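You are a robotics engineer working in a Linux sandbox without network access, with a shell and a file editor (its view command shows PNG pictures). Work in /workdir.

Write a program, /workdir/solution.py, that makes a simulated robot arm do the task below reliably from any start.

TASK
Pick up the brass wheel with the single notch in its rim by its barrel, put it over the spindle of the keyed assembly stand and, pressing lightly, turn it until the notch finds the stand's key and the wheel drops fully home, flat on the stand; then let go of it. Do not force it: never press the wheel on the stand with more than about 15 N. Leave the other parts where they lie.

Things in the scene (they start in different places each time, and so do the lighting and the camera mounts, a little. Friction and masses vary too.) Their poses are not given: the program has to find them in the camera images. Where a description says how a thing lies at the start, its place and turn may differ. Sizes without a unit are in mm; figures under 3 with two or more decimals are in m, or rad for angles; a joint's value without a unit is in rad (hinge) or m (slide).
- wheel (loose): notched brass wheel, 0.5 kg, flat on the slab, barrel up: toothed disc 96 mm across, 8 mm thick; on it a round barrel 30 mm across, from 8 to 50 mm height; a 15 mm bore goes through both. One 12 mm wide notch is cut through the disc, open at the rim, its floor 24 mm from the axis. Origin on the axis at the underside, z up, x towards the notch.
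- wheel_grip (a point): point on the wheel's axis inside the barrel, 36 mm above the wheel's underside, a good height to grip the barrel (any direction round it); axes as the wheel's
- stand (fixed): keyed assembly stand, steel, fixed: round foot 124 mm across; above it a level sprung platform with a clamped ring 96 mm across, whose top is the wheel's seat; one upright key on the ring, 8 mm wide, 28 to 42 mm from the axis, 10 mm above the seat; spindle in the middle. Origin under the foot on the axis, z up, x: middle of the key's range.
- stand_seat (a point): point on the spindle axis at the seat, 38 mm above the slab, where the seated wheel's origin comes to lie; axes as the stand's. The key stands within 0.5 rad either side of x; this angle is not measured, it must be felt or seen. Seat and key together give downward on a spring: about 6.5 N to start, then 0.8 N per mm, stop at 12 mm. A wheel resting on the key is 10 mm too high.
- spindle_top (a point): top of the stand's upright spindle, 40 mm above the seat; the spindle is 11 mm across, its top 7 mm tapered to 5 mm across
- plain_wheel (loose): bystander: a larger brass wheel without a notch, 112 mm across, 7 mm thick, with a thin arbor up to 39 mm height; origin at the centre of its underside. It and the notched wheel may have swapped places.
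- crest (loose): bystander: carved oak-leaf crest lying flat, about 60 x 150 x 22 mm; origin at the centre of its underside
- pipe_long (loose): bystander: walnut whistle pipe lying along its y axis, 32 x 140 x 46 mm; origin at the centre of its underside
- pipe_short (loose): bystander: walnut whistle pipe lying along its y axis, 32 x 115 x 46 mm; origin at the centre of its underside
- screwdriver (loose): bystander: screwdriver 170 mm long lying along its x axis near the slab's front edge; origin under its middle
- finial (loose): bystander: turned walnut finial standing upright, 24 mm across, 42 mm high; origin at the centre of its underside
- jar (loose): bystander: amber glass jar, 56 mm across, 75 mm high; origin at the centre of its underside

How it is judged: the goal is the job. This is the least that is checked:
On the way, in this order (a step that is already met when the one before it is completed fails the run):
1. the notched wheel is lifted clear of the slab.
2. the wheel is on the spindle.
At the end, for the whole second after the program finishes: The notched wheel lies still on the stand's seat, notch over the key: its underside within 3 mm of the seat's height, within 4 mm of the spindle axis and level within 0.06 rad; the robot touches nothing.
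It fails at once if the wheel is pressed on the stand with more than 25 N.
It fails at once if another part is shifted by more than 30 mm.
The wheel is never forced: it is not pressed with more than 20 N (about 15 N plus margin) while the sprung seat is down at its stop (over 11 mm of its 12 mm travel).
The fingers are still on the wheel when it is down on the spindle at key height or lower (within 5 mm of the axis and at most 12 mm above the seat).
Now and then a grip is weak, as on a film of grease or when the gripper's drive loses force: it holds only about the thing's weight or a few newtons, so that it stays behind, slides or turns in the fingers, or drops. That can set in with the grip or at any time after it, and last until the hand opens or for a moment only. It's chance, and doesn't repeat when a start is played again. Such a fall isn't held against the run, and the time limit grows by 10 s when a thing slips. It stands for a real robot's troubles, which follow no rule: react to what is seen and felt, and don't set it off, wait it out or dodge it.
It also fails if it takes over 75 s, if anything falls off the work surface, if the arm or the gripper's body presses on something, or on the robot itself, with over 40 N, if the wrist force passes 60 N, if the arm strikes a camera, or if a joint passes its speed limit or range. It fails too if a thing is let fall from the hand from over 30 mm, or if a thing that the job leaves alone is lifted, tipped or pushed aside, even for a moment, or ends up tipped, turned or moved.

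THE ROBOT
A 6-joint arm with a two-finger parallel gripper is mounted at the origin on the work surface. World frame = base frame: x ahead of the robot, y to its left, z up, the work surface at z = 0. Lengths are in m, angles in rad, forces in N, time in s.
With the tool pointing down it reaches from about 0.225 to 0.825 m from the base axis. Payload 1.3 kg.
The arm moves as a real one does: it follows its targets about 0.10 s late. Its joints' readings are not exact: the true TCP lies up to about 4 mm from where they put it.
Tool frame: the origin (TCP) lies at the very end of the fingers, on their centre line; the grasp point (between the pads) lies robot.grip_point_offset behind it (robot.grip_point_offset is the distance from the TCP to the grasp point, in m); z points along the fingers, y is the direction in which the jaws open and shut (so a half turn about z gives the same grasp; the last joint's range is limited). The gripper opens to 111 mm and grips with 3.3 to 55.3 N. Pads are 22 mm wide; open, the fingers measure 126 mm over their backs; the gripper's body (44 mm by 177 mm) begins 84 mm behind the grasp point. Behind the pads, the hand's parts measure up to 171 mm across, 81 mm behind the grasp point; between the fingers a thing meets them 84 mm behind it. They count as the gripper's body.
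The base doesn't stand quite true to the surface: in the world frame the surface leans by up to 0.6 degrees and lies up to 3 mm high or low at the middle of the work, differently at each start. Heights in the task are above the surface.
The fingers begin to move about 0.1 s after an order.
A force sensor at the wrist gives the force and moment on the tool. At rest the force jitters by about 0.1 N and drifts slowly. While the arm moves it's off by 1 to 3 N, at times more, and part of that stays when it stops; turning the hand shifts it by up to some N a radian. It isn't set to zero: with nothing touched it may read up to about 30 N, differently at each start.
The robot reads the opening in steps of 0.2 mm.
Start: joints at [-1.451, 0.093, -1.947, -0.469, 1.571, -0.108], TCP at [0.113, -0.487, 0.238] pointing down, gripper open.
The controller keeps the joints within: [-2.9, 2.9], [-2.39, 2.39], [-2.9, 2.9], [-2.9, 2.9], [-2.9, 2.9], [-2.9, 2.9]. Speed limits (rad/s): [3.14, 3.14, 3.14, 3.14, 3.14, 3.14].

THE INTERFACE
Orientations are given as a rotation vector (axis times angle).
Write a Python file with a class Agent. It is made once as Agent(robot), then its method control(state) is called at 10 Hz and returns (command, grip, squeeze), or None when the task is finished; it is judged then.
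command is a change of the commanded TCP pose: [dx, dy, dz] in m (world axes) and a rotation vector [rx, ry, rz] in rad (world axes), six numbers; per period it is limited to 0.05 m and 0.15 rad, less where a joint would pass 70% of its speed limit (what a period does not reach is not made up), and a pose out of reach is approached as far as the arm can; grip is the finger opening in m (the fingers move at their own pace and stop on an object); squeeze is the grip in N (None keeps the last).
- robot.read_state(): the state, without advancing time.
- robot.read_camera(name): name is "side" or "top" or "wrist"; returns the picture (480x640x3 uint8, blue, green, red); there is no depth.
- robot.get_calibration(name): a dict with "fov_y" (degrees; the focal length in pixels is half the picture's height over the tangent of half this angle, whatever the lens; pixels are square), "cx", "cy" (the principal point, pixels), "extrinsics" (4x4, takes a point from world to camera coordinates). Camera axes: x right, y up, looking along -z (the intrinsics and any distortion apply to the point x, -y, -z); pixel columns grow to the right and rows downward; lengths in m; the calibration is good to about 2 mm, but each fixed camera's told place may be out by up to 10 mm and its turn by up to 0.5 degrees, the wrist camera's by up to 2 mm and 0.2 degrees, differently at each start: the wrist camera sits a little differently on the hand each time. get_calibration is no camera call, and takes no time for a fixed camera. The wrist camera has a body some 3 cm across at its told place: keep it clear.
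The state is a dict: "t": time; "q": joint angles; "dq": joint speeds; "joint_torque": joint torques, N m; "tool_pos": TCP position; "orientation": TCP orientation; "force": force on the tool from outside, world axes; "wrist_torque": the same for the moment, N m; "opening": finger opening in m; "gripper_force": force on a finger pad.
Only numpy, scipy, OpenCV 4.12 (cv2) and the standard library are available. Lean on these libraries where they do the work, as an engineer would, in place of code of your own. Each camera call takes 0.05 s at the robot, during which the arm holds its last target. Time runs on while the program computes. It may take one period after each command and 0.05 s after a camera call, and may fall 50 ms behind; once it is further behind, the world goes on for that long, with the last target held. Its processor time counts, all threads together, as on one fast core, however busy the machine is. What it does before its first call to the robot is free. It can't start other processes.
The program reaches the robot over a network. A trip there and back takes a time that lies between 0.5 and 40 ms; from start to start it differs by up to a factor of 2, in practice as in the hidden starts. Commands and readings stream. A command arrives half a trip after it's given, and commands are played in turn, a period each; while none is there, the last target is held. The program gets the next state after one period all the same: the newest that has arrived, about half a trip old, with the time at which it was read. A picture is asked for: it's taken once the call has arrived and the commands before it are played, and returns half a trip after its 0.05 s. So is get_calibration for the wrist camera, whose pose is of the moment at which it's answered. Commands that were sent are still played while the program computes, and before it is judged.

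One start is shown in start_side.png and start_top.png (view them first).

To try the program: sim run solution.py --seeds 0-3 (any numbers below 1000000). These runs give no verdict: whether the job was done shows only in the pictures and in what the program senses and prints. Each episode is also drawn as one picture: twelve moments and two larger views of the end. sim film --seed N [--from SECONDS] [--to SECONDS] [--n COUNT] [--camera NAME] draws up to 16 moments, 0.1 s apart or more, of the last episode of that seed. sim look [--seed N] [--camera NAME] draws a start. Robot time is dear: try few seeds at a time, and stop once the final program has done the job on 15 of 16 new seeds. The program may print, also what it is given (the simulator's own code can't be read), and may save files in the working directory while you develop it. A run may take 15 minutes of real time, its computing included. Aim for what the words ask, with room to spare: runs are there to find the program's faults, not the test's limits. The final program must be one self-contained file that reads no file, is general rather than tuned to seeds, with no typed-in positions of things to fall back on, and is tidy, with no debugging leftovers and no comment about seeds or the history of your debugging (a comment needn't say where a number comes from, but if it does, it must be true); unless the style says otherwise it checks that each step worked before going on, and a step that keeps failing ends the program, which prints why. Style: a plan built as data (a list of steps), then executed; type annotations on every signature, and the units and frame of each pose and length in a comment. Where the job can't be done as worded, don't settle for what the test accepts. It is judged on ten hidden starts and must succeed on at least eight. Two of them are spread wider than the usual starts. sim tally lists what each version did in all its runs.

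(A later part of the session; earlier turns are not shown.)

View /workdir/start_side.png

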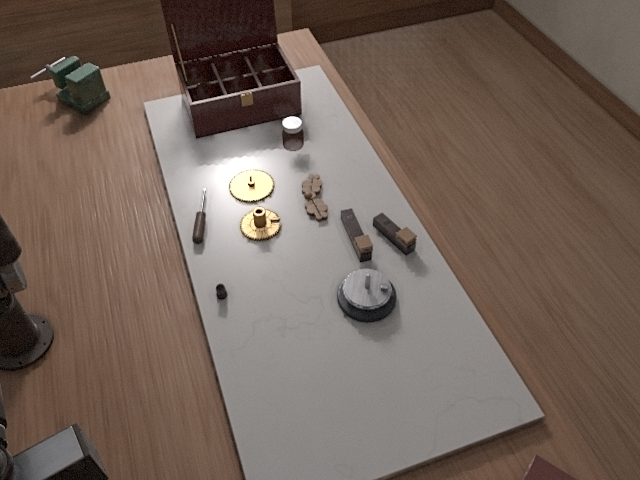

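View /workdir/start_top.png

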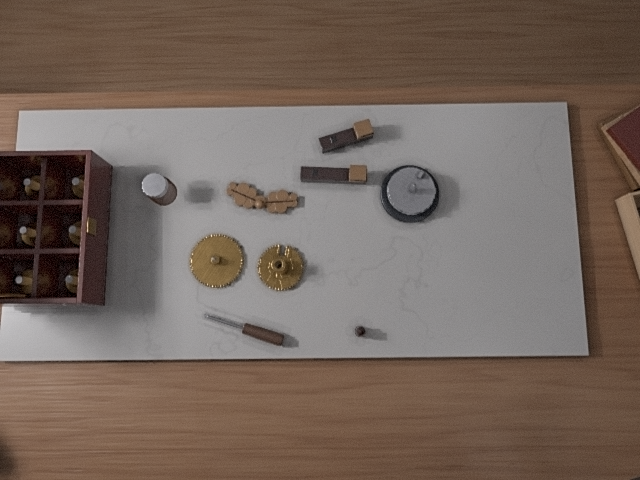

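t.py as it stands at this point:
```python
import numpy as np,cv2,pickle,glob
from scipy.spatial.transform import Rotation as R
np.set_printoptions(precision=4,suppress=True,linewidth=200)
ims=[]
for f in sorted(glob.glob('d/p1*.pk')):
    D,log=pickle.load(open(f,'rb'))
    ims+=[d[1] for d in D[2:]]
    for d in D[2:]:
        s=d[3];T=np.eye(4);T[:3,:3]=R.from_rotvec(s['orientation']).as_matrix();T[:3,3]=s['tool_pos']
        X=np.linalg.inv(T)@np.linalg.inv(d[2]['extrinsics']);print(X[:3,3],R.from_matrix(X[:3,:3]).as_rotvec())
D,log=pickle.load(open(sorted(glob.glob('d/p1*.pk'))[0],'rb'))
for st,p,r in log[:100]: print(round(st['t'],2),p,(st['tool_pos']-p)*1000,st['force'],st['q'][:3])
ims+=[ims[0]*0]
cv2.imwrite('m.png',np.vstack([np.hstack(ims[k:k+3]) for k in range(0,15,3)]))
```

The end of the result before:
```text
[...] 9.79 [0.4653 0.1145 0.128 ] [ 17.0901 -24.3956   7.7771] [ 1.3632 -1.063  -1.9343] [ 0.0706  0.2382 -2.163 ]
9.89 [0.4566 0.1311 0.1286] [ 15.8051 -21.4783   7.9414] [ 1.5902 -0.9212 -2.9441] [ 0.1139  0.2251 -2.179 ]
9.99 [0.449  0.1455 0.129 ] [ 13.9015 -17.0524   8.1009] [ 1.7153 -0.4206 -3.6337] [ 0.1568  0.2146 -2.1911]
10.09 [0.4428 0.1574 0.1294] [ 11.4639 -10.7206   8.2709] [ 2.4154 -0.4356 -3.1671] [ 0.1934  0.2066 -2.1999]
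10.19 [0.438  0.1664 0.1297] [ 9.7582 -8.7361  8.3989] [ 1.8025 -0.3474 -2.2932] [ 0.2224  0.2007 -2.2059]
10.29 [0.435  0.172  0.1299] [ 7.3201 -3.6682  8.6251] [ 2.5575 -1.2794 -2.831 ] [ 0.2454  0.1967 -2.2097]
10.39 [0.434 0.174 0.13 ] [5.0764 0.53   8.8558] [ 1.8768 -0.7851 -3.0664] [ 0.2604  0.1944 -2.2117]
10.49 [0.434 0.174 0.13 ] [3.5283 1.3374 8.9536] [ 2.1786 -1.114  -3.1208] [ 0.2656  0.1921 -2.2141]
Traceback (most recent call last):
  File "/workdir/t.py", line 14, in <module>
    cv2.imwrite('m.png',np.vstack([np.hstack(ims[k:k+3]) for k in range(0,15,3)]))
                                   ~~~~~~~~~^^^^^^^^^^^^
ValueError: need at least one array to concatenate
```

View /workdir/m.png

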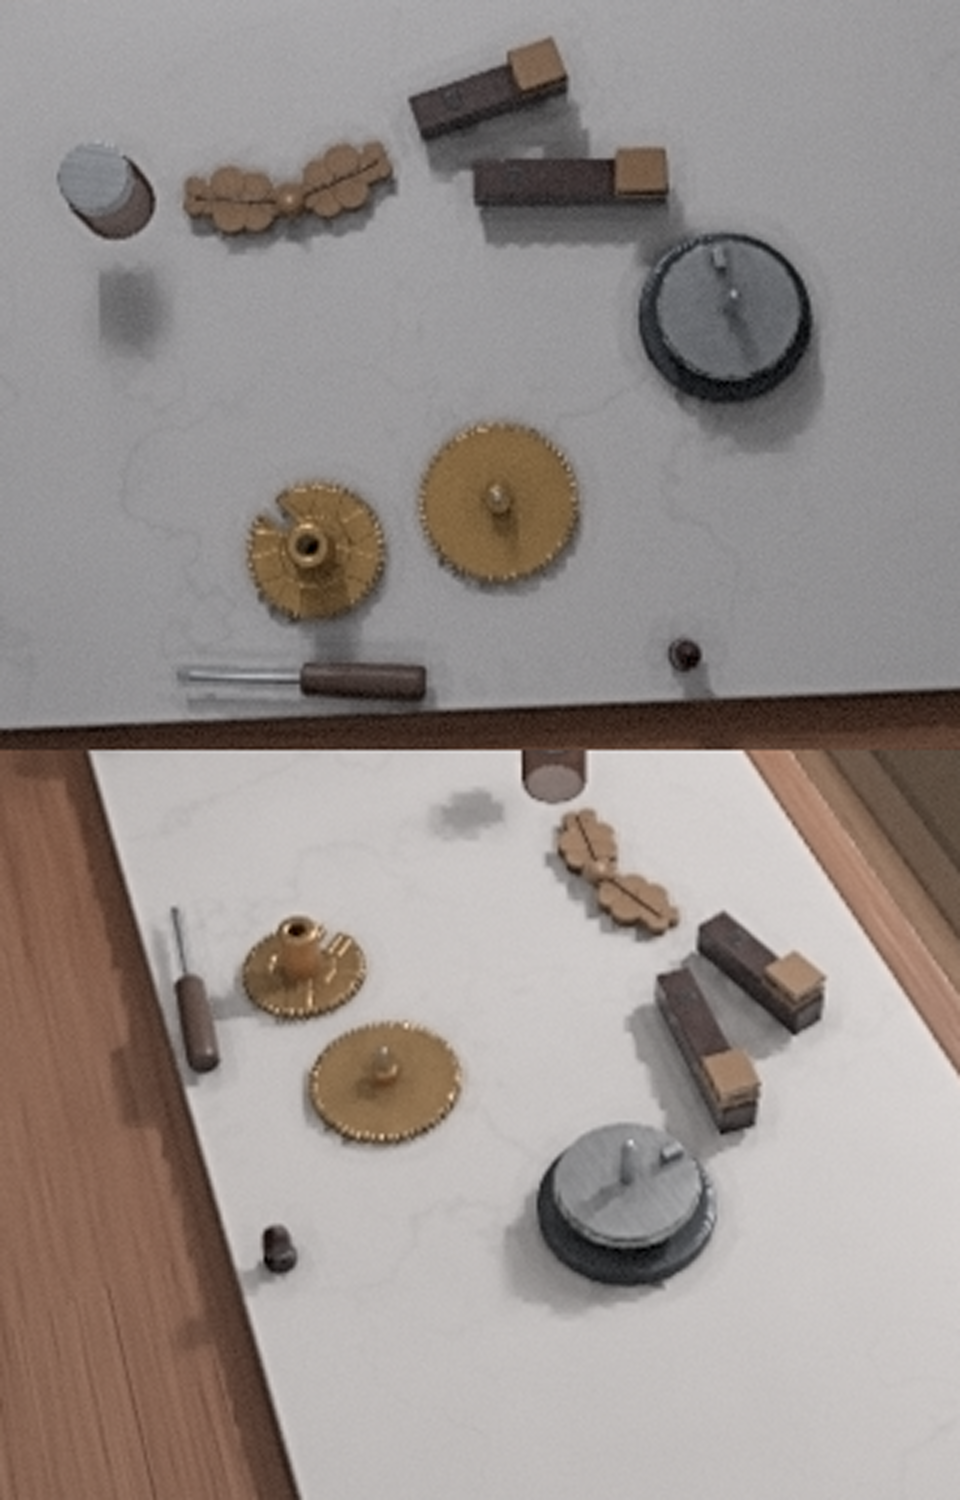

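```bash
cd /workdir; cat > t.py <<'E'
import numpy as np,cv2,pickle,glob
D,log=pickle.load(open(sorted(glob.glob('d/p1*.pk'))[0],'rb'))
ims=[d[1] for d in D[1:]]+[D[0][1]]
cv2.imwrite('m.png',np.vstack([np.hstack(ims[k:k+3]) for k in range(0,9,3)]))
E
python3 t.py
```

View /workdir/m.png

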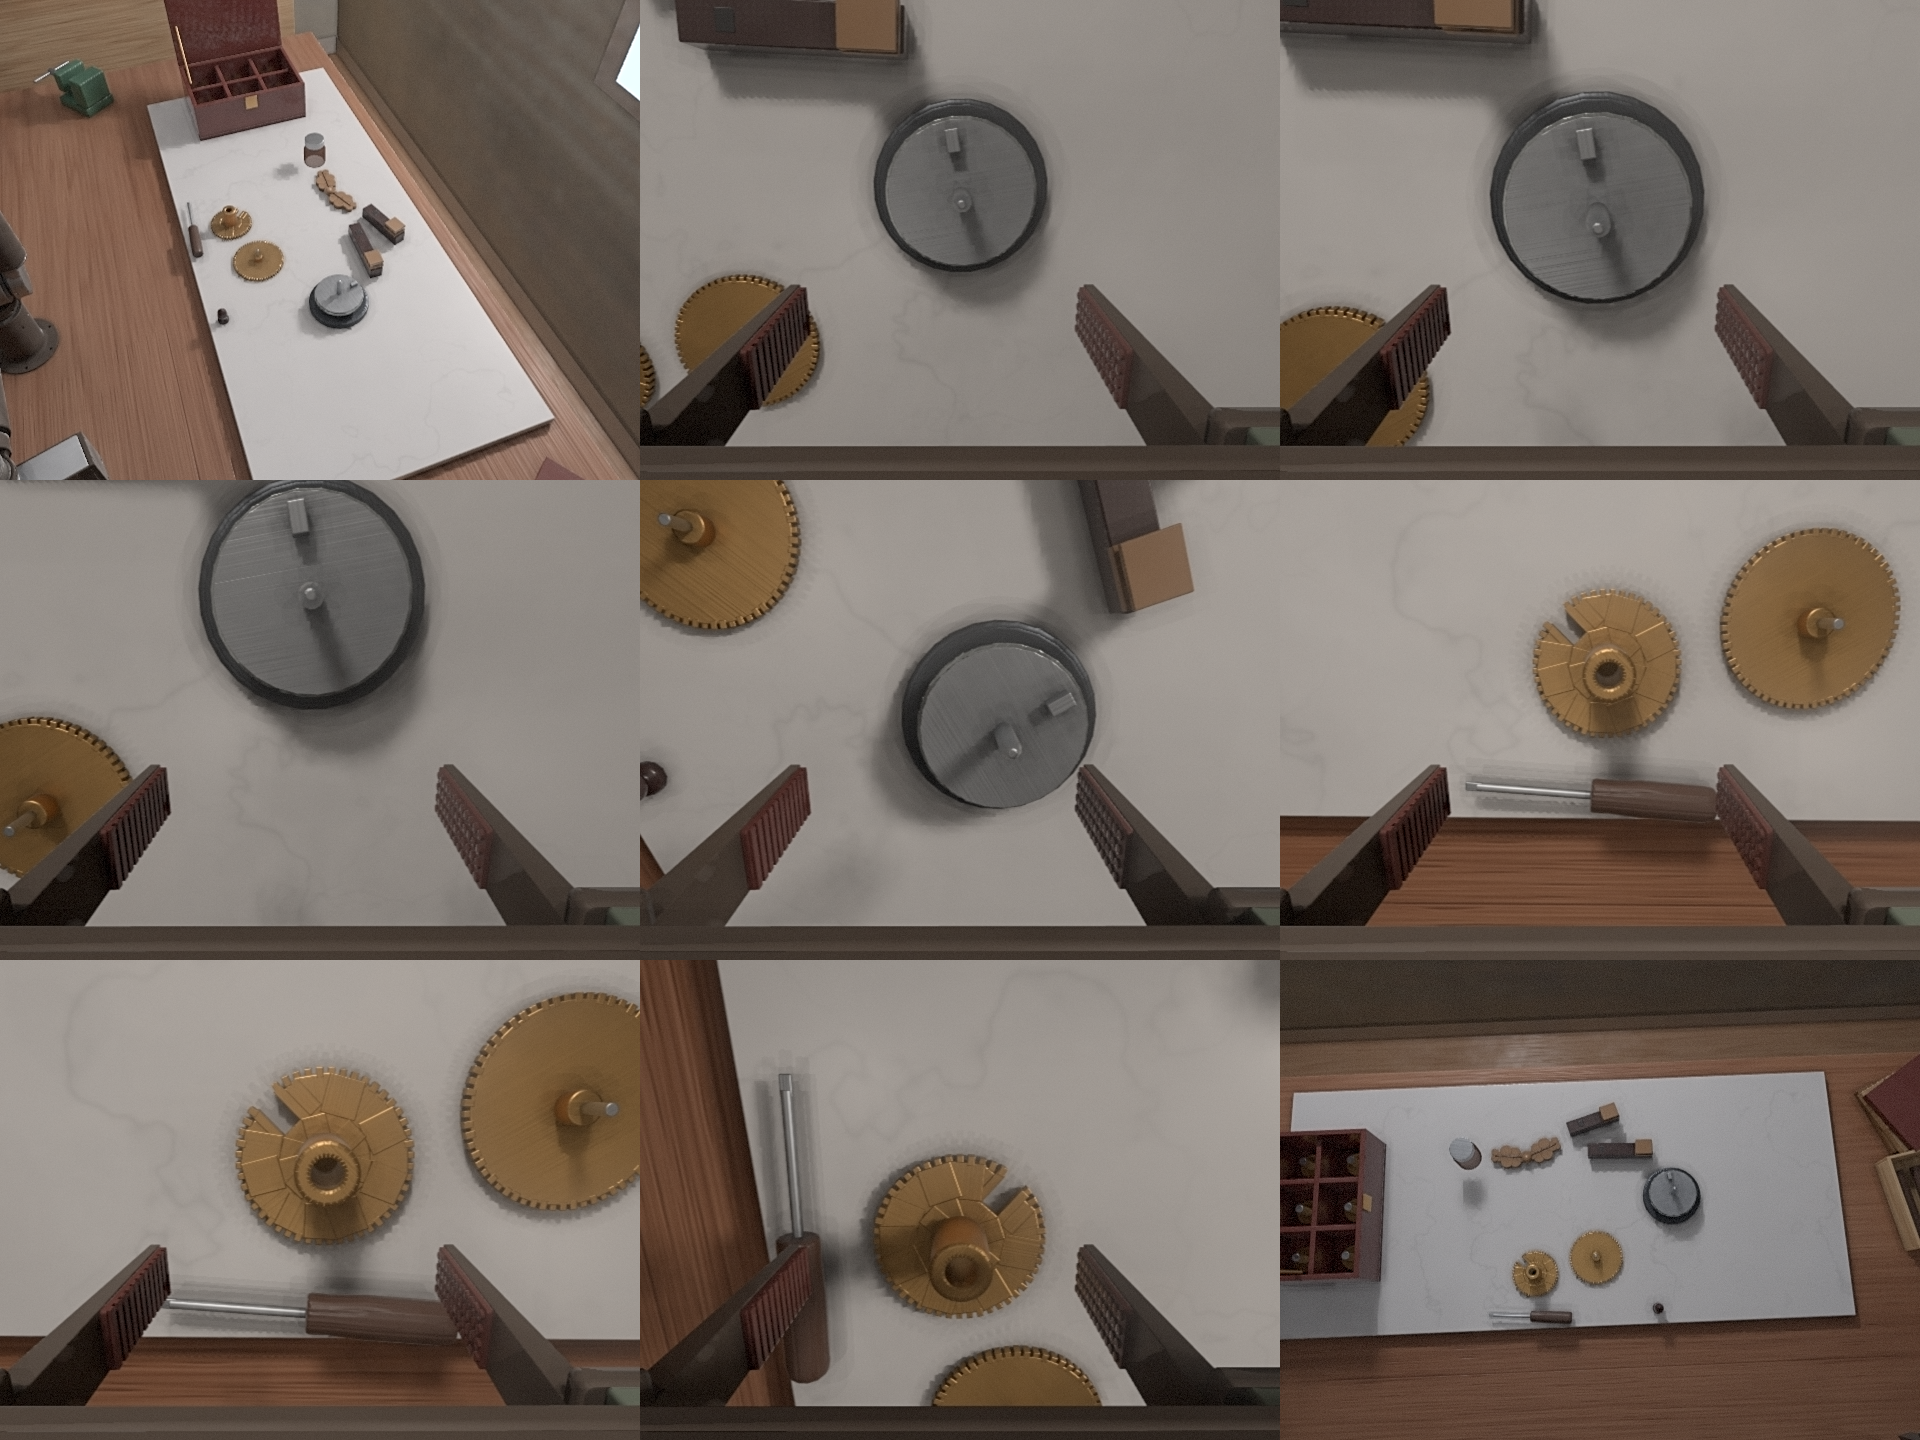

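```bash
cd /workdir; cat > t.py <<'E'
import numpy as np,cv2,pickle,glob
D,log=pickle.load(open(sorted(glob.glob('d/p1*.pk'))[0],'rb'))
a=D[3][1][80:320,200:440];b=D[7][1][80:320,200:440];c=D[8][1][160:400,200:440]
def ch(im):
    f=cv2.GaussianBlur(im,(0,0),1).astype(np.float32)
    v=(f[...,1]-f[...,0])/(f[...,1]+10)
    return cv2.cvtColor(np.clip(v*400,0,255).astype(np.uint8),cv2.COLOR_GRAY2BGR)
d=D[4][1][0:240,200:440]
m=np.vstack([np.hstack([a,b,c]),np.hstack([d,ch(b),ch(c)])])
cv2.imwrite('m.png',cv2.resize(m,None,fx=2.7,fy=2.7,interpolation=cv2.INTER_CUBIC))
print(b[100,70],b[120,180],c[140,130],b[5,5],D[7][1][470,300],D[7][1][380,300],D[7][1][330,150],D[5][1][90,520])
E
python3 t.py
```

View /workdir/m.png

```text
[ 66 104 135] [ 62  97 128] [21 43 62] [155 161 168] [74 83 95] [26 37 58] [ 7 10 21] [ 75  96 123]
```

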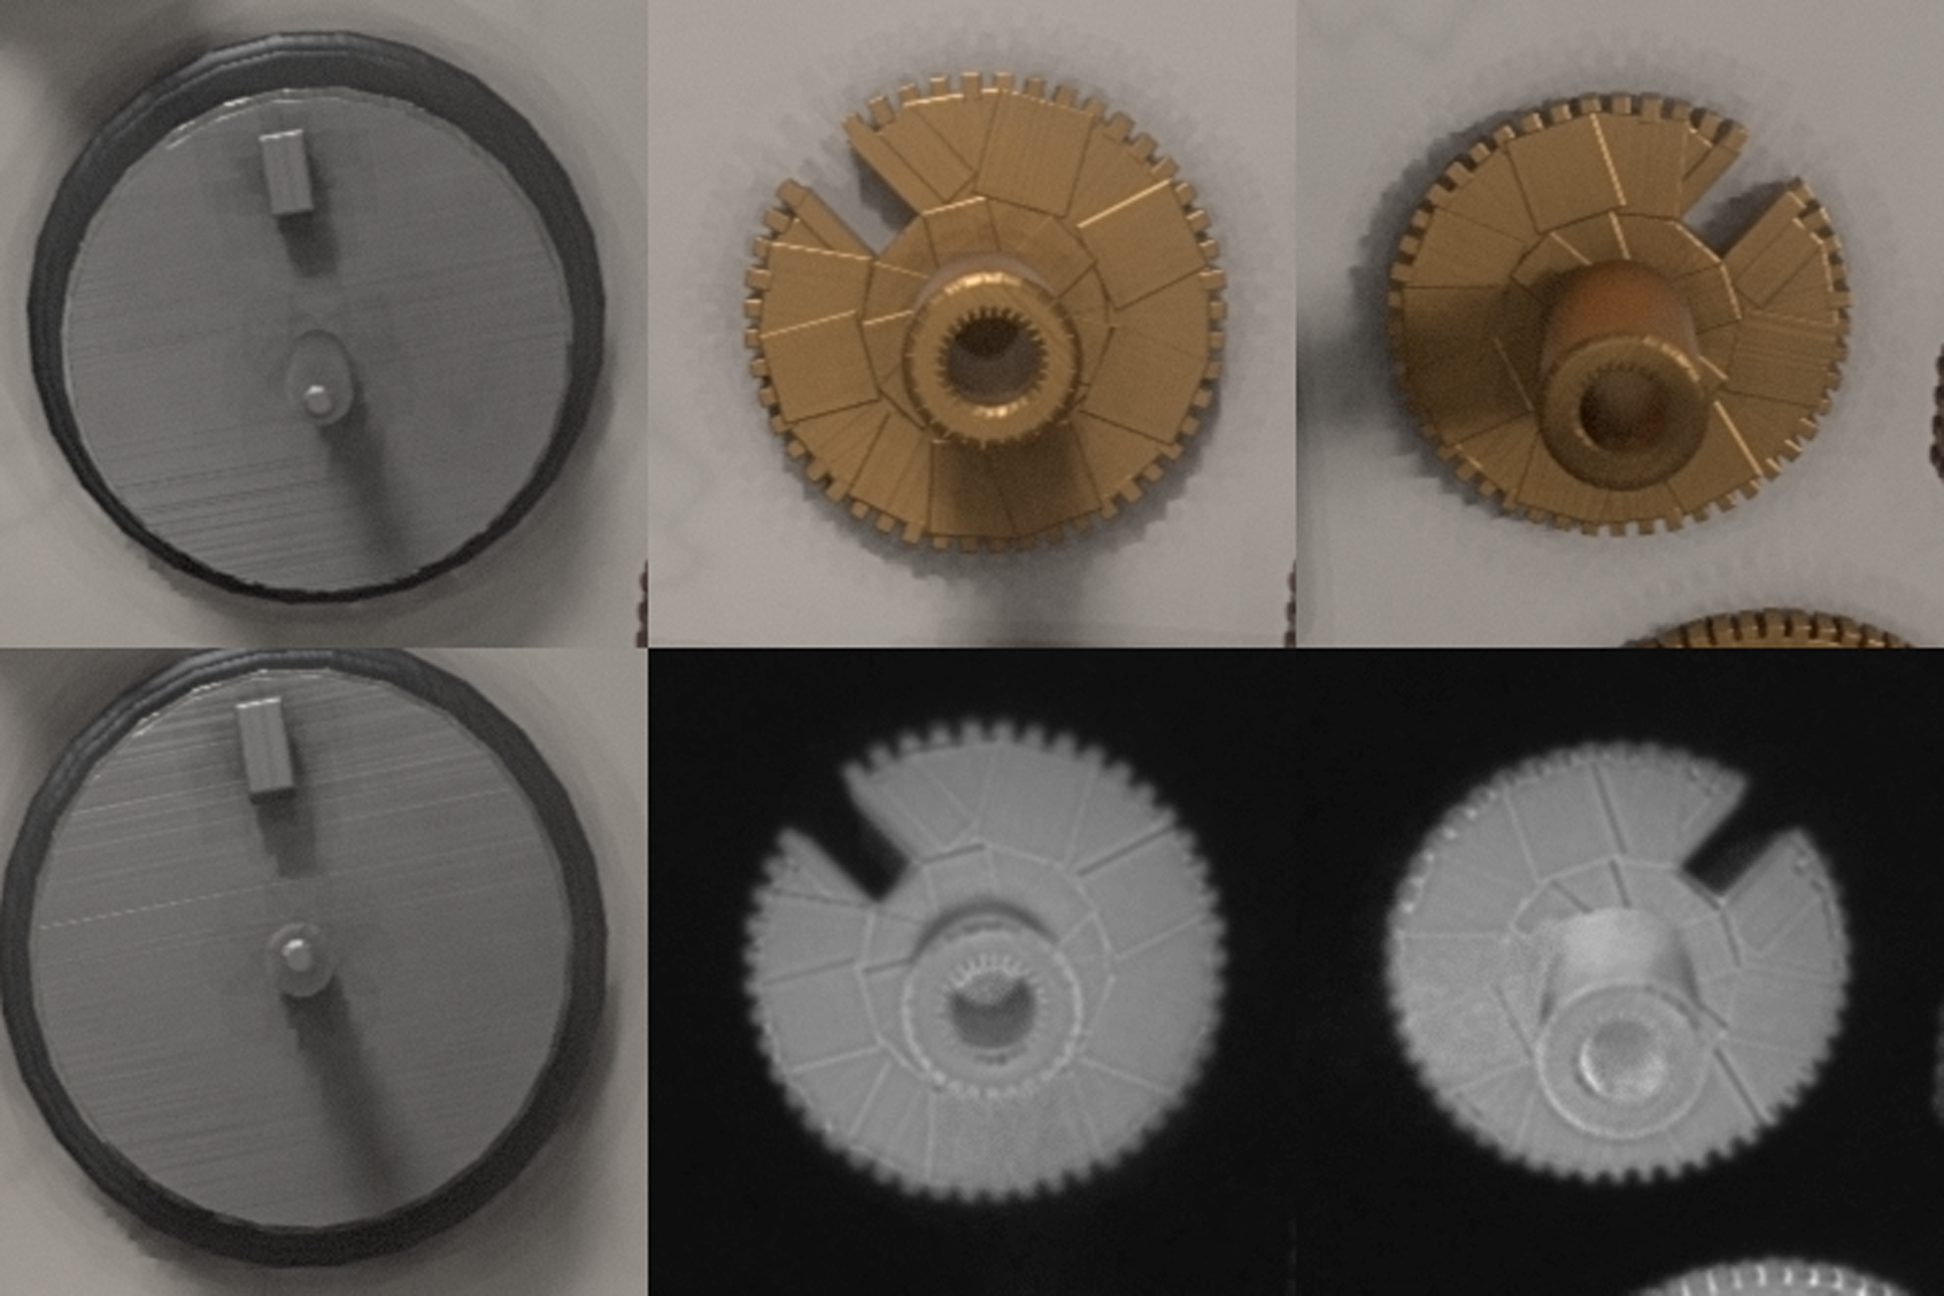

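```bash
cd /workdir; cat > solution.py <<'E'
"""Seat the notched brass wheel on the keyed stand.

The top camera finds the parts roughly and the wrist camera measures them. The wheel is
gripped with its notch facing the wrist camera, threaded on the spindle, set on the key a
little short of the key's seen angle and turned under a light press until it drops home.

Conventions: lengths in m, angles in rad, forces in N, times in s. A Pose is a 4x4 matrix
from a part's own frame to the world frame, unless a comment names another frame.
"""
from __future__ import annotations

from collections import Counter, deque
from dataclasses import dataclass
from typing import Any, Callable, Generator, Optional

import cv2
import numpy as np
from scipy.optimize import least_squares
from scipy.spatial.transform import Rotation

Array = np.ndarray
Pose = np.ndarray
Action = Generator[None, None, None]  # yields once per control period

# The parts, in m, in their own frames (origin on the axis at the underside, z up).
WHEEL_RADIUS = 0.048
WHEEL_THICKNESS = 0.008
NOTCH_HALF_WIDTH = 0.006
BARREL_DIAMETER = 0.030
GRIP_HEIGHT = 0.034  # of the grasp point on the barrel
RING_RADIUS = 0.048
FOOT_RADIUS = 0.062
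SEAT_HEIGHT = 0.038  # above the slab
KEY_HEIGHT = 0.010  # above the seat
KEY_INNER, KEY_OUTER, KEY_HALF_WIDTH = 0.028, 0.042, 0.004
SPINDLE_HEIGHT = 0.040  # above the seat

# Motion.
PERIOD = 0.1  # s
TIME_LIMIT = 75.0  # s
SLIP_ALLOWANCE = 10.0  # s added to the limit when the wheel slips
REACH = 0.825  # m from the base axis
TRAVEL_HEIGHT = 0.12  # m, world z of the TCP: the fingers clear every loose part
CARRY_CLEARANCE = 0.012  # m between the carried wheel and the spindle's top
MAX_TWIST = 2.6  # rad of hand yaw either side of the arm's bearing, inside joint 6's range
OPEN_WIDTH = 0.075  # m: the open fingers stay within the wheel's outline
SQUEEZE = 50.0  # N
FLIP = np.diag([1.0, -1.0, -1.0, 1.0])  # z up <-> z down, keeping x

# Contact. Forces in N: the wheel's push on the stand, felt at the wrist.
PRESS_LOW, PRESS_HIGH, PRESS_ABORT = 5.0, 9.5, 13.0
CREEP_SPEED = 0.010  # m/s
TURN_SPEED = 0.2  # rad/s
LEAD_ANGLE = 0.2  # rad by which the notch is set down short of the key
MAX_TRIES = 4  # failures of one step that end the program


class StepFailed(Exception):
    """A step's check did not pass."""


class Slipped(StepFailed):
    """The wheel has moved in the fingers or left them."""


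# ---------------------------------------------------------------- geometry

def make_pose(position: Any, yaw: float = 0.0, pitch: float = 0.0, roll: float = 0.0) -> Pose:
    """Pose from a position (m) and intrinsic z-y-x angles (rad)."""
    pose = np.eye(4)
    pose[:3, :3] = Rotation.from_euler("ZYX", [yaw, pitch, roll]).as_matrix()
    pose[:3, 3] = position
    return pose


def turned(pose: Pose, angle: float) -> Pose:
    """The pose turned about its own z axis (rad)."""
    return pose @ make_pose(np.zeros(3), angle)


def raised(pose: Pose, height: float) -> Pose:
    """The pose moved along world z (m)."""
    return make_pose([0.0, 0.0, height]) @ pose


def yaw_of(pose: Pose) -> float:
    """Heading of the pose's x axis about world z (rad)."""
    return float(np.arctan2(pose[1, 0], pose[0, 0]))


def bearing_of(pose: Pose) -> float:
    """Direction of the pose's origin from the base axis (rad)."""
    return float(np.arctan2(pose[1, 3], pose[0, 3]))


def tilt_of(pose: Pose) -> float:
    """Angle between the pose's z axis and the vertical (rad)."""
    return float(np.arccos(min(1.0, abs(pose[2, 2]))))


def wrap(angle: Any) -> Any:
    """The angle (rad) brought into [-pi, pi)."""
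    return (angle + np.pi) % (2 * np.pi) - np.pi


# ---------------------------------------------------------------- vision

@dataclass
class View:
    """A picture and the camera that took it."""

    image: Array  # blue, green, red
    intrinsics: Array  # 3x3, pixels
    camera: Pose  # x right, y down, z ahead

    def matrix(self, frame: Pose) -> Array:
        """3x4 projection from `frame` (m) to pixels."""
        return self.intrinsics @ (np.linalg.inv(self.camera) @ frame)[:3]

    def project(self, frame: Pose, points: Array) -> Array:
        """Pixels (..., 2) of points (..., 3) given in `frame` (m)."""
        matrix = self.matrix(frame)
        rays = points @ matrix[:, :3].T + matrix[:, 3]
        return rays[..., :2] / rays[..., 2:]


def sample(field: Array, pixels: Array) -> Array:
    """Interpolated values of a picture at (rows, columns, 2) pixel positions."""
    return cv2.remap(field, pixels.astype(np.float32), None, cv2.INTER_LINEAR,
                     borderMode=cv2.BORDER_REPLICATE)


def brassiness(image: Array) -> Array:
    """About 1 on brass, lit or shaded, 0 on grey things and little on reddish ones."""
    blue, green, red = cv2.split(cv2.GaussianBlur(image, (0, 0), 1.0).astype(np.float32))
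    yellow = green - blue - 1.5 * np.maximum(0.0, (red - green) - 1.2 * (green - blue))
    return np.clip((yellow / (green + 10.0) - 0.08) / 0.2, 0.0, 1.0)


def lightness(image: Array) -> Array:
    """Logarithmic grey level, so that contrasts do not depend on the lighting."""
    grey = cv2.cvtColor(image, cv2.COLOR_BGR2GRAY).astype(np.float32)
    return np.log(cv2.GaussianBlur(grey, (0, 0), 0.7) + 10.0)


class Plan2D:
    """A view redrawn as a map of a level plane across the arm's reach."""

    CELL = 0.002  # m
    ORIGIN = np.array([0.2, -0.6])  # m, world xy of the first cell
    SIZE = (350, 600)  # cells along x and y

    def __init__(self, view: View, height: float) -> None:
        """`height`: world z of the plane (m)."""
        self.height = height
        to_pixels = view.matrix(make_pose([*self.ORIGIN, height]))[:, [0, 1, 3]]
        self.image = cv2.warpPerspective(view.image, to_pixels * [self.CELL, self.CELL, 1.0],
                                         self.SIZE, flags=cv2.INTER_LINEAR | cv2.WARP_INVERSE_MAP)

    def ring_mean(self, field: Array, inner: float, outer: float) -> Array:
        """Mean of `field` over a ring (radii in m) about every cell."""
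        half = int(outer / self.CELL) + 1
        radius = np.hypot(*np.mgrid[-half:half + 1, -half:half + 1]) * self.CELL
        kernel = ((radius >= inner) & (radius < outer)).astype(np.float32)
        return cv2.filter2D(field, -1, kernel / kernel.sum())

    def peak(self, score: Array) -> tuple[Array, float]:
        """World position (m) and value of the best score."""
        _, best, _, cell = cv2.minMaxLoc(score)
        return np.array([*(self.ORIGIN + np.array(cell) * self.CELL), self.height]), best


def spot_wheel(view: View, height: float = 0.0) -> Pose:
    """Rough pose of a brass disc of the notched wheel's size, its underside near world z `height` (m)."""
    plan = Plan2D(view, height + WHEEL_THICKNESS)
    brass = brassiness(plan.image)
    score = (plan.ring_mean(brass, 0.02, WHEEL_RADIUS - 0.002)
             - plan.ring_mean(brass, WHEEL_RADIUS + 0.002, WHEEL_RADIUS + 0.008))
    centre, best = plan.peak(score)
    if best < 0.45:
        raise StepFailed(f"no notched wheel in sight (score {best:.2f})")
    return raised(make_pose(centre), -WHEEL_THICKNESS)


def spot_stand(view: View) -> Pose:
    """Rough pose of the seat: a grey top inside a dark round foot on the light slab."""
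    plan = Plan2D(view, 0.012)
    light = lightness(plan.image)
    grey = (cv2.cvtColor(cv2.blur(plan.image, (3, 3)), cv2.COLOR_BGR2HSV)[..., 1] < 80).astype(np.float32)
    foot = plan.ring_mean(light, FOOT_RADIUS - 0.008, FOOT_RADIUS - 0.001)
    around = plan.ring_mean(light, FOOT_RADIUS + 0.004, FOOT_RADIUS + 0.010)
    top = plan.ring_mean(light, 0.0, RING_RADIUS - 0.008)
    centre, best = plan.peak((np.minimum(around, top) - foot) * plan.ring_mean(grey, 0.0, RING_RADIUS))
    if best < 0.25:
        raise StepFailed(f"no stand in sight (score {best:.2f})")
    return make_pose([*centre[:2], SEAT_HEIGHT])


def fit_disc(view: View, field: Array, guess: Pose, radius: float, thickness: float,
             tilt_spread: float, reaches: tuple[int, ...]) -> tuple[Pose, float]:
    """Fit a disc's outline (sizes in m) to where `field` falls off outwards.

    Each round looks for the edge within one of `reaches` (pixels) of the current outline.
    The tilt is held to the guess's within about `tilt_spread` (rad). Returns the pose and
    the share of the outline that lies on an edge.
    """
    angles = np.linspace(0.0, 2 * np.pi, 120, endpoint=False)
    outward = np.stack([np.cos(angles), np.sin(angles), np.zeros_like(angles)], axis=1)

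    def moved(change: Array) -> Pose:
        """The guess shifted (m) and tilted (rad) in its own frame."""
        return guess @ make_pose(change[:3], 0.0, change[3], change[4])

    change = np.zeros(5)
    for reach in reaches:
        pose = moved(change)
        eye = (np.linalg.inv(pose) @ view.camera)[:3, 3]
        outline = radius * outward
        outline[:, 2] = np.where(outward @ eye > radius, 0.0, thickness)
        pixels = view.project(pose, outline)
        normals = view.project(pose, outline + 0.001 * outward) - pixels
        normals /= np.linalg.norm(normals, axis=1, keepdims=True)
        offsets = np.arange(-reach - 1.0, reach + 1.1, 0.5)
        profiles = sample(field, pixels[:, None] + offsets[:, None] * normals[:, None])
        falls = profiles[:, :-4] - profiles[:, 4:]
        edges = pixels + offsets[2:-2][falls.argmax(axis=1), None] * normals
        found = falls.max(axis=1) > 0.15
        if found.sum() < 20:
            return pose, 0.0

        def misfit(trial: Array) -> Array:
            """Pixels from the outline to the edges, and the pull of the tilt to the guess."""
            gaps = np.sum((view.project(moved(trial), outline) - edges) * normals, axis=1)
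            return np.concatenate([gaps[found], trial[3:] / tilt_spread])

        def loss(squares: Array) -> Array:
            """Cauchy loss on the edges, plain squares on the tilt."""
            rho = np.array([np.log1p(squares), 1 / (1 + squares), -1 / (1 + squares) ** 2])
            rho[:, -2:] = [squares[-2:], [1.0, 1.0], [0.0, 0.0]]
            return rho

        fit = least_squares(misfit, change, loss=loss, f_scale=max(1.0, reach / 5),
                            x_scale=[0.001, 0.001, 0.003, 0.03, 0.03], max_nfev=12, ftol=1e-3)
        change = fit.x
    return moved(change), float(np.sum(np.abs(fit.fun[:-2]) < 1.5) / len(angles))


def spoke_means(view: View, field: Array, frame: Pose, along: Array, across: Array,
                height: float) -> tuple[Array, Array]:
    """Sample a patch (m, in `frame`) turned to every angle about z.

    Returns the angles (rad) and the samples, indexed [angle, along, across].
    """
    angles = np.linspace(-np.pi, np.pi, 720, endpoint=False)
    spots = np.exp(1j * angles)[:, None] * (along[:, None] + 1j * across).ravel()
    points = np.stack([spots.real, spots.imag, np.full(spots.shape, height)], axis=-1)
    return angles, sample(field, view.project(frame, points)).reshape(len(angles), len(along), -1)


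def measure_wheel(view: View, guess: Pose, tilt_spread: float) -> Pose:
    """Pose of the wheel near `guess`, x towards the notch; `tilt_spread` (rad) as in fit_disc."""
    brass = brassiness(view.image)
    toothless = cv2.morphologyEx(brass, cv2.MORPH_CLOSE,
                                 cv2.getStructuringElement(cv2.MORPH_ELLIPSE, (11, 11)))
    pose, share = fit_disc(view, toothless, guess, WHEEL_RADIUS, WHEEL_THICKNESS,
                           tilt_spread, (24, 12, 5))
    if share < 0.35:
        raise StepFailed(f"the wheel's rim is not where it should be ({share:.0%} seen)")
    across = NOTCH_HALF_WIDTH * np.linspace(-2.0, 2.0, 25)
    angles, patches = spoke_means(view, brass, pose, np.linspace(0.029, 0.043, 6), across,
                                  WHEEL_THICKNESS / 2)
    profile = patches.mean(axis=1)
    gap = np.average(profile, axis=1, weights=np.maximum(0.0, NOTCH_HALF_WIDTH - np.abs(across)))
    score = np.minimum(profile[:, :5].mean(axis=1), profile[:, -5:].mean(axis=1)) - gap
    best = int(score.argmax())
    if score[best] < 0.25:
        raise StepFailed(f"the notch is not visible (score {score[best]:.2f})")
    apart = wrap(angles - angles[best])
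    weights = np.maximum(0.0, score - 0.6 * score[best]) * (np.abs(apart) < 0.3)
    return turned(pose, angles[best] + np.average(apart, weights=weights))


def measure_stand(view: View, guess: Pose) -> Pose:
    """Pose of the seat near `guess`, x towards the key."""
    light = lightness(view.image)
    pose, share = fit_disc(view, light, guess, RING_RADIUS, 0.0, 1e-4, (16, 8, 4))
    if share < 0.5 or abs(pose[2, 3] - SEAT_HEIGHT) > 0.012:
        raise StepFailed(f"the stand's ring does not fit ({share:.0%} seen, z {pose[2, 3]:.3f})")
    cell = 0.0005  # m
    along = np.arange(KEY_INNER - 4 * cell, KEY_OUTER + 4.5 * cell, cell)
    across = np.arange(-KEY_HALF_WIDTH - 4 * cell, KEY_HALF_WIDTH + 4.5 * cell, cell)
    angles, patches = spoke_means(view, light, pose, along, across, KEY_HEIGHT)
    lengthwise = np.abs(np.gradient(patches[:, 6:-6].mean(axis=1), axis=1))
    crosswise = np.abs(np.gradient(patches[:, :, 6:-6].mean(axis=2), axis=1))
    sides = np.array([lengthwise[:, 3:6].mean(axis=1), lengthwise[:, -6:-3].mean(axis=1),
                      crosswise[:, 2:7].mean(axis=1), crosswise[:, -7:-2].mean(axis=1)])
    score = np.sqrt(sides).mean(axis=0) ** 2
    if score.max() < 2.0 * np.median(score):
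        raise StepFailed("the stand's key is not visible")
    return turned(pose, angles[score.argmax()])


# ---------------------------------------------------------------- the arm

class Arm:
    """Follows a reference pose, trimming out the joints' friction from the measured pose."""

    LAG = 2  # periods by which the measured pose trails the reference
    STIFFEN = 0.4  # share of the tracking error added to the target
    LEARN = 0.15  # share of the tracking error added to the trim each period

    def __init__(self, robot: Any) -> None:
        self.robot = robot
        self.state: dict[str, Any] = robot.read_state()
        self.width = OPEN_WIDTH  # m, ordered finger opening
        self.tare = np.zeros(3)  # N, world: the force reading with nothing touched
        self.reference = self.coordinates(self.pose)  # world x, y, z (m), yaw, pitch, roll (rad)
        self.ordered = self.reference.copy()
        self.trim = np.zeros(6)
        self.history = deque([self.reference.copy()] * 4, maxlen=4)
        self.camera_in_tool: Optional[Pose] = None  # wrist camera frame to tool frame
        self.intrinsics: dict[str, Array] = {}

    @staticmethod
    def pose_in(state: dict[str, Any]) -> Pose:
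        """The TCP's pose in a state."""
        pose = make_pose(state["tool_pos"])
        pose[:3, :3] = Rotation.from_rotvec(state["orientation"]).as_matrix()
        return pose

    @staticmethod
    def coordinates(pose: Pose) -> Array:
        """Position (m) and z-y-x angles (rad) of a downward tool pose, the yaw about the arm's bearing."""
        angles = Rotation.from_matrix((pose @ FLIP)[:3, :3]).as_euler("ZYX")
        angles[0] = bearing_of(pose) + wrap(angles[0] - bearing_of(pose))
        return np.concatenate([pose[:3, 3], angles])

    @property
    def pose(self) -> Pose:
        """The TCP's measured pose."""
        return self.pose_in(self.state)

    @property
    def force(self) -> Array:
        """Contact force on the tool (N, world)."""
        return np.asarray(self.state["force"]) - self.tare

    def error(self, reference: Array) -> Array:
        """`reference` less the measured coordinates (m, rad)."""
        error = reference - self.coordinates(self.pose)
        error[3] = wrap(error[3])
        return error

    def command(self) -> Array:
        """This period's change of the commanded pose: world translation (m) and rotation vector (rad)."""
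        self.history.append(self.reference.copy())
        travel = np.abs(self.history[-1] - self.history[0])
        error = np.zeros(6)
        if travel[:3].max() < 0.012 and travel[3:].max() < 0.1:
            error = self.error(self.history[-1 - self.LAG])
            self.trim += self.LEARN * error
        change = self.reference + self.trim + self.STIFFEN * error - self.ordered
        change /= max(1.0, np.linalg.norm(change[:3]) / 0.045, np.linalg.norm(change[3:]) / 0.145)
        before = Rotation.from_euler("ZYX", self.ordered[3:])
        self.ordered += change
        turn = Rotation.from_euler("ZYX", self.ordered[3:]) * before.inv()
        return np.concatenate([change[:3], turn.as_rotvec()])

    def move(self, goal: Pose, speed: float = 0.3) -> Action:
        """Ease the TCP along a straight line to `goal`, at most at `speed` (m/s)."""
        if np.hypot(*goal[:2, 3]) > REACH:
            raise StepFailed("the goal is out of reach")
        start = self.reference.copy()
        span = self.coordinates(goal) - start
        duration = 1.5 * max(np.linalg.norm(span[:3]) / speed, np.linalg.norm(span[3:]) / 1.35, 0.2)
        for phase in np.linspace(0.0, 1.0, int(duration / PERIOD) + 2)[1:]:
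            self.reference = start + span * phase ** 2 * (3 - 2 * phase)
            yield

    def settle(self, tolerance: float) -> Action:
        """Wait, 2 s at most, until the TCP stays within `tolerance` (m) of the reference."""
        calm = 0
        for _ in range(20):
            yield
            error = self.error(self.reference)
            close = np.linalg.norm(error[:3]) < tolerance and np.linalg.norm(error[3:]) < 10 * tolerance
            calm = calm + 1 if close else 0
            if calm >= 2:
                return

    def zero_force(self) -> Action:
        """Take the present force reading as no contact."""
        readings = []
        for _ in range(3):
            yield
            readings.append(self.state["force"])
        self.tare = np.mean(readings, axis=0)

    def set_fingers(self, width: float) -> Action:
        """Order an opening (m) and wait until the fingers stop."""
        self.width = width
        openings = []
        for _ in range(25):
            yield
            openings.append(self.state["opening"])
            if len(openings) >= 5 and np.ptp(openings[-3:]) < 0.0005:
                return

    def look(self, name: str) -> View:
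        """Take a picture with the named camera."""
        image = self.robot.read_camera(name)
        if name == "wrist" and self.camera_in_tool is not None:
            self.state = self.robot.read_state()
            return View(image, self.intrinsics[name], self.pose @ self.camera_in_tool)
        calibration = self.robot.get_calibration(name)
        self.state = self.robot.read_state()
        focal = image.shape[0] / 2 / np.tan(np.radians(calibration["fov_y"]) / 2)
        self.intrinsics[name] = np.array([[focal, 0.0, calibration["cx"]],
                                          [0.0, focal, calibration["cy"]], [0.0, 0.0, 1.0]])
        camera = np.linalg.inv(calibration["extrinsics"]) @ FLIP
        if name == "wrist":
            self.camera_in_tool = np.linalg.inv(self.pose) @ camera
        return View(image, self.intrinsics[name], camera)


# ---------------------------------------------------------------- the job

@dataclass(frozen=True)
class Step:
    """One entry of the plan."""

    name: str
    action: Callable[[], Action]
    fallback: str  # the step to go on from if this one fails
    holding: bool = False  # the wheel must stay between the fingers throughout


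class Agent:
    """Builds the plan and executes it, one control period at a time."""

    def __init__(self, robot: Any) -> None:
        self.arm = Arm(robot)
        self.tip_height = GRIP_HEIGHT - robot.grip_point_offset  # m, of the TCP in the wheel's frame
        self.seat = np.eye(4)  # the seated wheel's pose: x towards the key
        self.wheel = np.eye(4)  # the wheel's pose when last seen
        self.held = np.eye(4)  # wheel frame to tool frame
        self.deadline = TIME_LIMIT  # s
        self.plan = [
            Step("survey", self.survey, "survey"),
            Step("measure stand", self.inspect_stand, "survey"),
            Step("measure wheel", self.inspect_wheel, "find wheel"),
            Step("grip", self.grip, "let go"),
            Step("lift", self.lift, "let go", holding=True),
            Step("carry", self.carry, "let go", holding=True),
            Step("thread", self.thread, "let go", holding=True),
            Step("turn home", self.turn_home, "let go", holding=True),
            Step("release", self.release, "let go"),
            Step("check", self.check_seated, "measure wheel"),
        ]
        self.recoveries = [
            Step("let go", self.let_go, "find wheel"),
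            Step("find wheel", self.find_wheel, "find wheel"),
        ]
        self.execution = self.execute()

    def control(self, state: dict[str, Any]) -> Optional[tuple[Array, float, float]]:
        """One control period: (pose change, finger opening in m, squeeze in N), or None at the end."""
        self.arm.state = state
        try:
            next(self.execution)
        except StopIteration:
            return None
        return self.arm.command(), self.arm.width, SQUEEZE

    def execute(self) -> Action:
        yield

    def survey(self): pass
    inspect_stand=inspect_wheel=grip=lift=carry=thread=turn_home=release=check_seated=let_go=find_wheel=survey
E
cat > v.py <<'E'
import numpy as np,cv2,pickle,glob,time
from solution import *
np.set_printoptions(precision=4,suppress=True,linewidth=200)
D,log=pickle.load(open(sorted(glob.glob('d/p1*.pk'))[0],'rb'))
def V(d):
    c=d[2];f=240/np.tan(np.radians(c['fov_y'])/2)
    return View(d[1],np.array([[f,0,c['cx']],[0,f,c['cy']],[0,0,1]]),np.linalg.inv(c['extrinsics'])@FLIP)
def show(p): return p[:3,3]*1000,Rotation.from_matrix(p[:3,:3]).as_euler('ZYX')
print(show(spot_wheel(V(D[0]))),show(spot_stand(V(D[0]))))
for d in D[2:]:
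    t=time.process_time();v=V(d)
    try:
        if d[0]=='stand': g=spot_stand(v);print(show(g),show(measure_stand(v,g)))
        else: g=spot_wheel(v);print(show(g),show(measure_wheel(v,g,.001)),show(measure_wheel(v,g,.2)))
    except StepFailed as e: print(e)
    print(time.process_time()-t)
E
python3 v.py
```

```text
(array([464., 174.,   0.]), array([0., 0., 0.])) (array([ 622., -124.,   38.]), array([0., 0., 0.]))
the stand's ring does not fit (99% seen, z 0.066)
0.058836023000000015
no stand in sight (score 0.13)
0.04326202400000012
no stand in sight (score 0.20)
0.0421254499999999
no stand in sight (score 0.25)
0.043224351999999966
(array([470., 160.,   0.]), array([0., 0., 0.])) (array([472.3649, 160.8347,  19.3707]), array([ 0.7957, -0.    ,  0.    ])) (array([472.4462, 160.8409,  19.6158]), array([ 0.7979, -0.0405,  0.0411]))
0.07960346000000018
(array([468., 160.,   0.]), array([0., 0., 0.])) (array([472.2474, 161.2374,  21.0905]), array([ 0.7944, -0.    ,  0.    ])) (array([472.2218, 161.3504,  20.7625]), array([ 0.794 , -0.0071,  0.0197]))
0.08263225099999993
(array([470., 150.,   0.]), array([0., 0., 0.])) (array([472.5201, 158.0188,  20.4536]), array([ 0.7753, -0.    ,  0.0001])) (array([472.5368, 158.0956,  21.332 ]), array([ 0.7852, -0.0135,  0.0236]))
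0.08609605599999992
```

```bash
cd /workdir; cat >> v.py <<'E'
print()
ims=[]
for r in (.048,.049,.050,.051):
  for d in D[2:6]:
    v=V(d);p,s=fit_disc(v,lightness(v.image),make_pose([.625,-.132,.06]),r,0,1e-4,(24,12,8,4));print(r,show(p)[0],s,v.camera[:3,3])
for d in D[2:6]:
    v=V(d);p,s=fit_disc(v,lightness(v.image),make_pose([.625,-.132,.06]),.048,0,1e-4,(24,12,8,4))
    pf,s=fit_disc(v,-lightness(v.image),raised(p,-.03),.062,0.0,1e-4,(8,4));print('foot',show(pf)[0],s)
    im=cv2.resize(v.image,None,fx=3,fy=3,interpolation=cv2.INTER_CUBIC);a=np.linspace(0,6.28,40)
    for r,z in ((.048,0),(.0025,.04),(.0055,0),(.062,-.038),(.028,.01),(.042,.01)):
        for u in v.project(p,np.c_[r*np.cos(a),r*np.sin(a),a*0+z]): cv2.circle(im,tuple(np.round(u*3+1).astype(int)),1,(0,0,255),-1)
    c=(v.project(p,np.zeros(3))*3).astype(int);ims.append(cv2.getRectSubPix(im,(800,800),(float(c[0]),float(c[1]))))
cv2.imwrite('m.png',np.vstack([np.hstack(ims[:2]),np.hstack(ims[2:])]))
E
python3 v.py | tail -21
```

View /workdir/m.png

```text

0.048 [ 627.9754 -135.7178   66.3704] 1.0 [ 0.6667 -0.1322  0.3372]
0.048 [ 627.7301 -135.1786   64.1099] 0.9916666666666667 [ 0.6667 -0.1338  0.2778]
0.048 [ 627.0575 -135.2924   63.1827] 0.9083333333333333 [ 0.6207 -0.1373  0.2766]
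0.048 [ 626.1285 -134.7289   64.8945] 0.8333333333333334 [ 0.6242 -0.0649  0.2973]
0.049 [ 627.1856 -135.7976   60.755 ] 0.9916666666666667 [ 0.6667 -0.1322  0.3372]
0.049 [ 626.9145 -135.2039   59.7097] 0.9916666666666667 [ 0.6667 -0.1338  0.2778]
0.049 [ 627.2112 -135.2243   58.6411] 0.8916666666666667 [ 0.6207 -0.1373  0.2766]
0.049 [ 626.1716 -136.1782   60.03  ] 0.8333333333333334 [ 0.6242 -0.0649  0.2973]
0.05 [ 626.3749 -135.87     55.1469] 0.9916666666666667 [ 0.6667 -0.1322  0.3372]
0.05 [ 626.1094 -135.2271   55.1873] 0.9916666666666667 [ 0.6667 -0.1338  0.2778]
0.05 [ 627.2968 -135.2254   54.336 ] 0.9166666666666666 [ 0.6207 -0.1373  0.2766]
0.05 [ 626.2092 -137.6352   55.2097] 0.8333333333333334 [ 0.6242 -0.0649  0.2973]
0.051 [ 625.5784 -135.9467   49.4814] 0.9916666666666667 [ 0.6667 -0.1322  0.3372]
0.051 [ 625.2899 -135.2712   50.7762] 0.9916666666666667 [ 0.6667 -0.1338  0.2778]
0.051 [ 627.4337 -135.1621   49.8628] 0.9083333333333333 [ 0.6207 -0.1373  0.2766]
0.051 [ 626.2498 -139.0984   50.3532] 0.8333333333333334 [ 0.6242 -0.0649  0.2973]
foot [ 625.9995 -136.012    31.4411] 0.8666666666666667
foot [ 625.8408 -135.2823   31.5342] 0.8666666666666667
foot [ 626.6097 -135.3076   32.5395] 0.8
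foot [ 626.0693 -137.8228   31.9763] 0.9166666666666666
```

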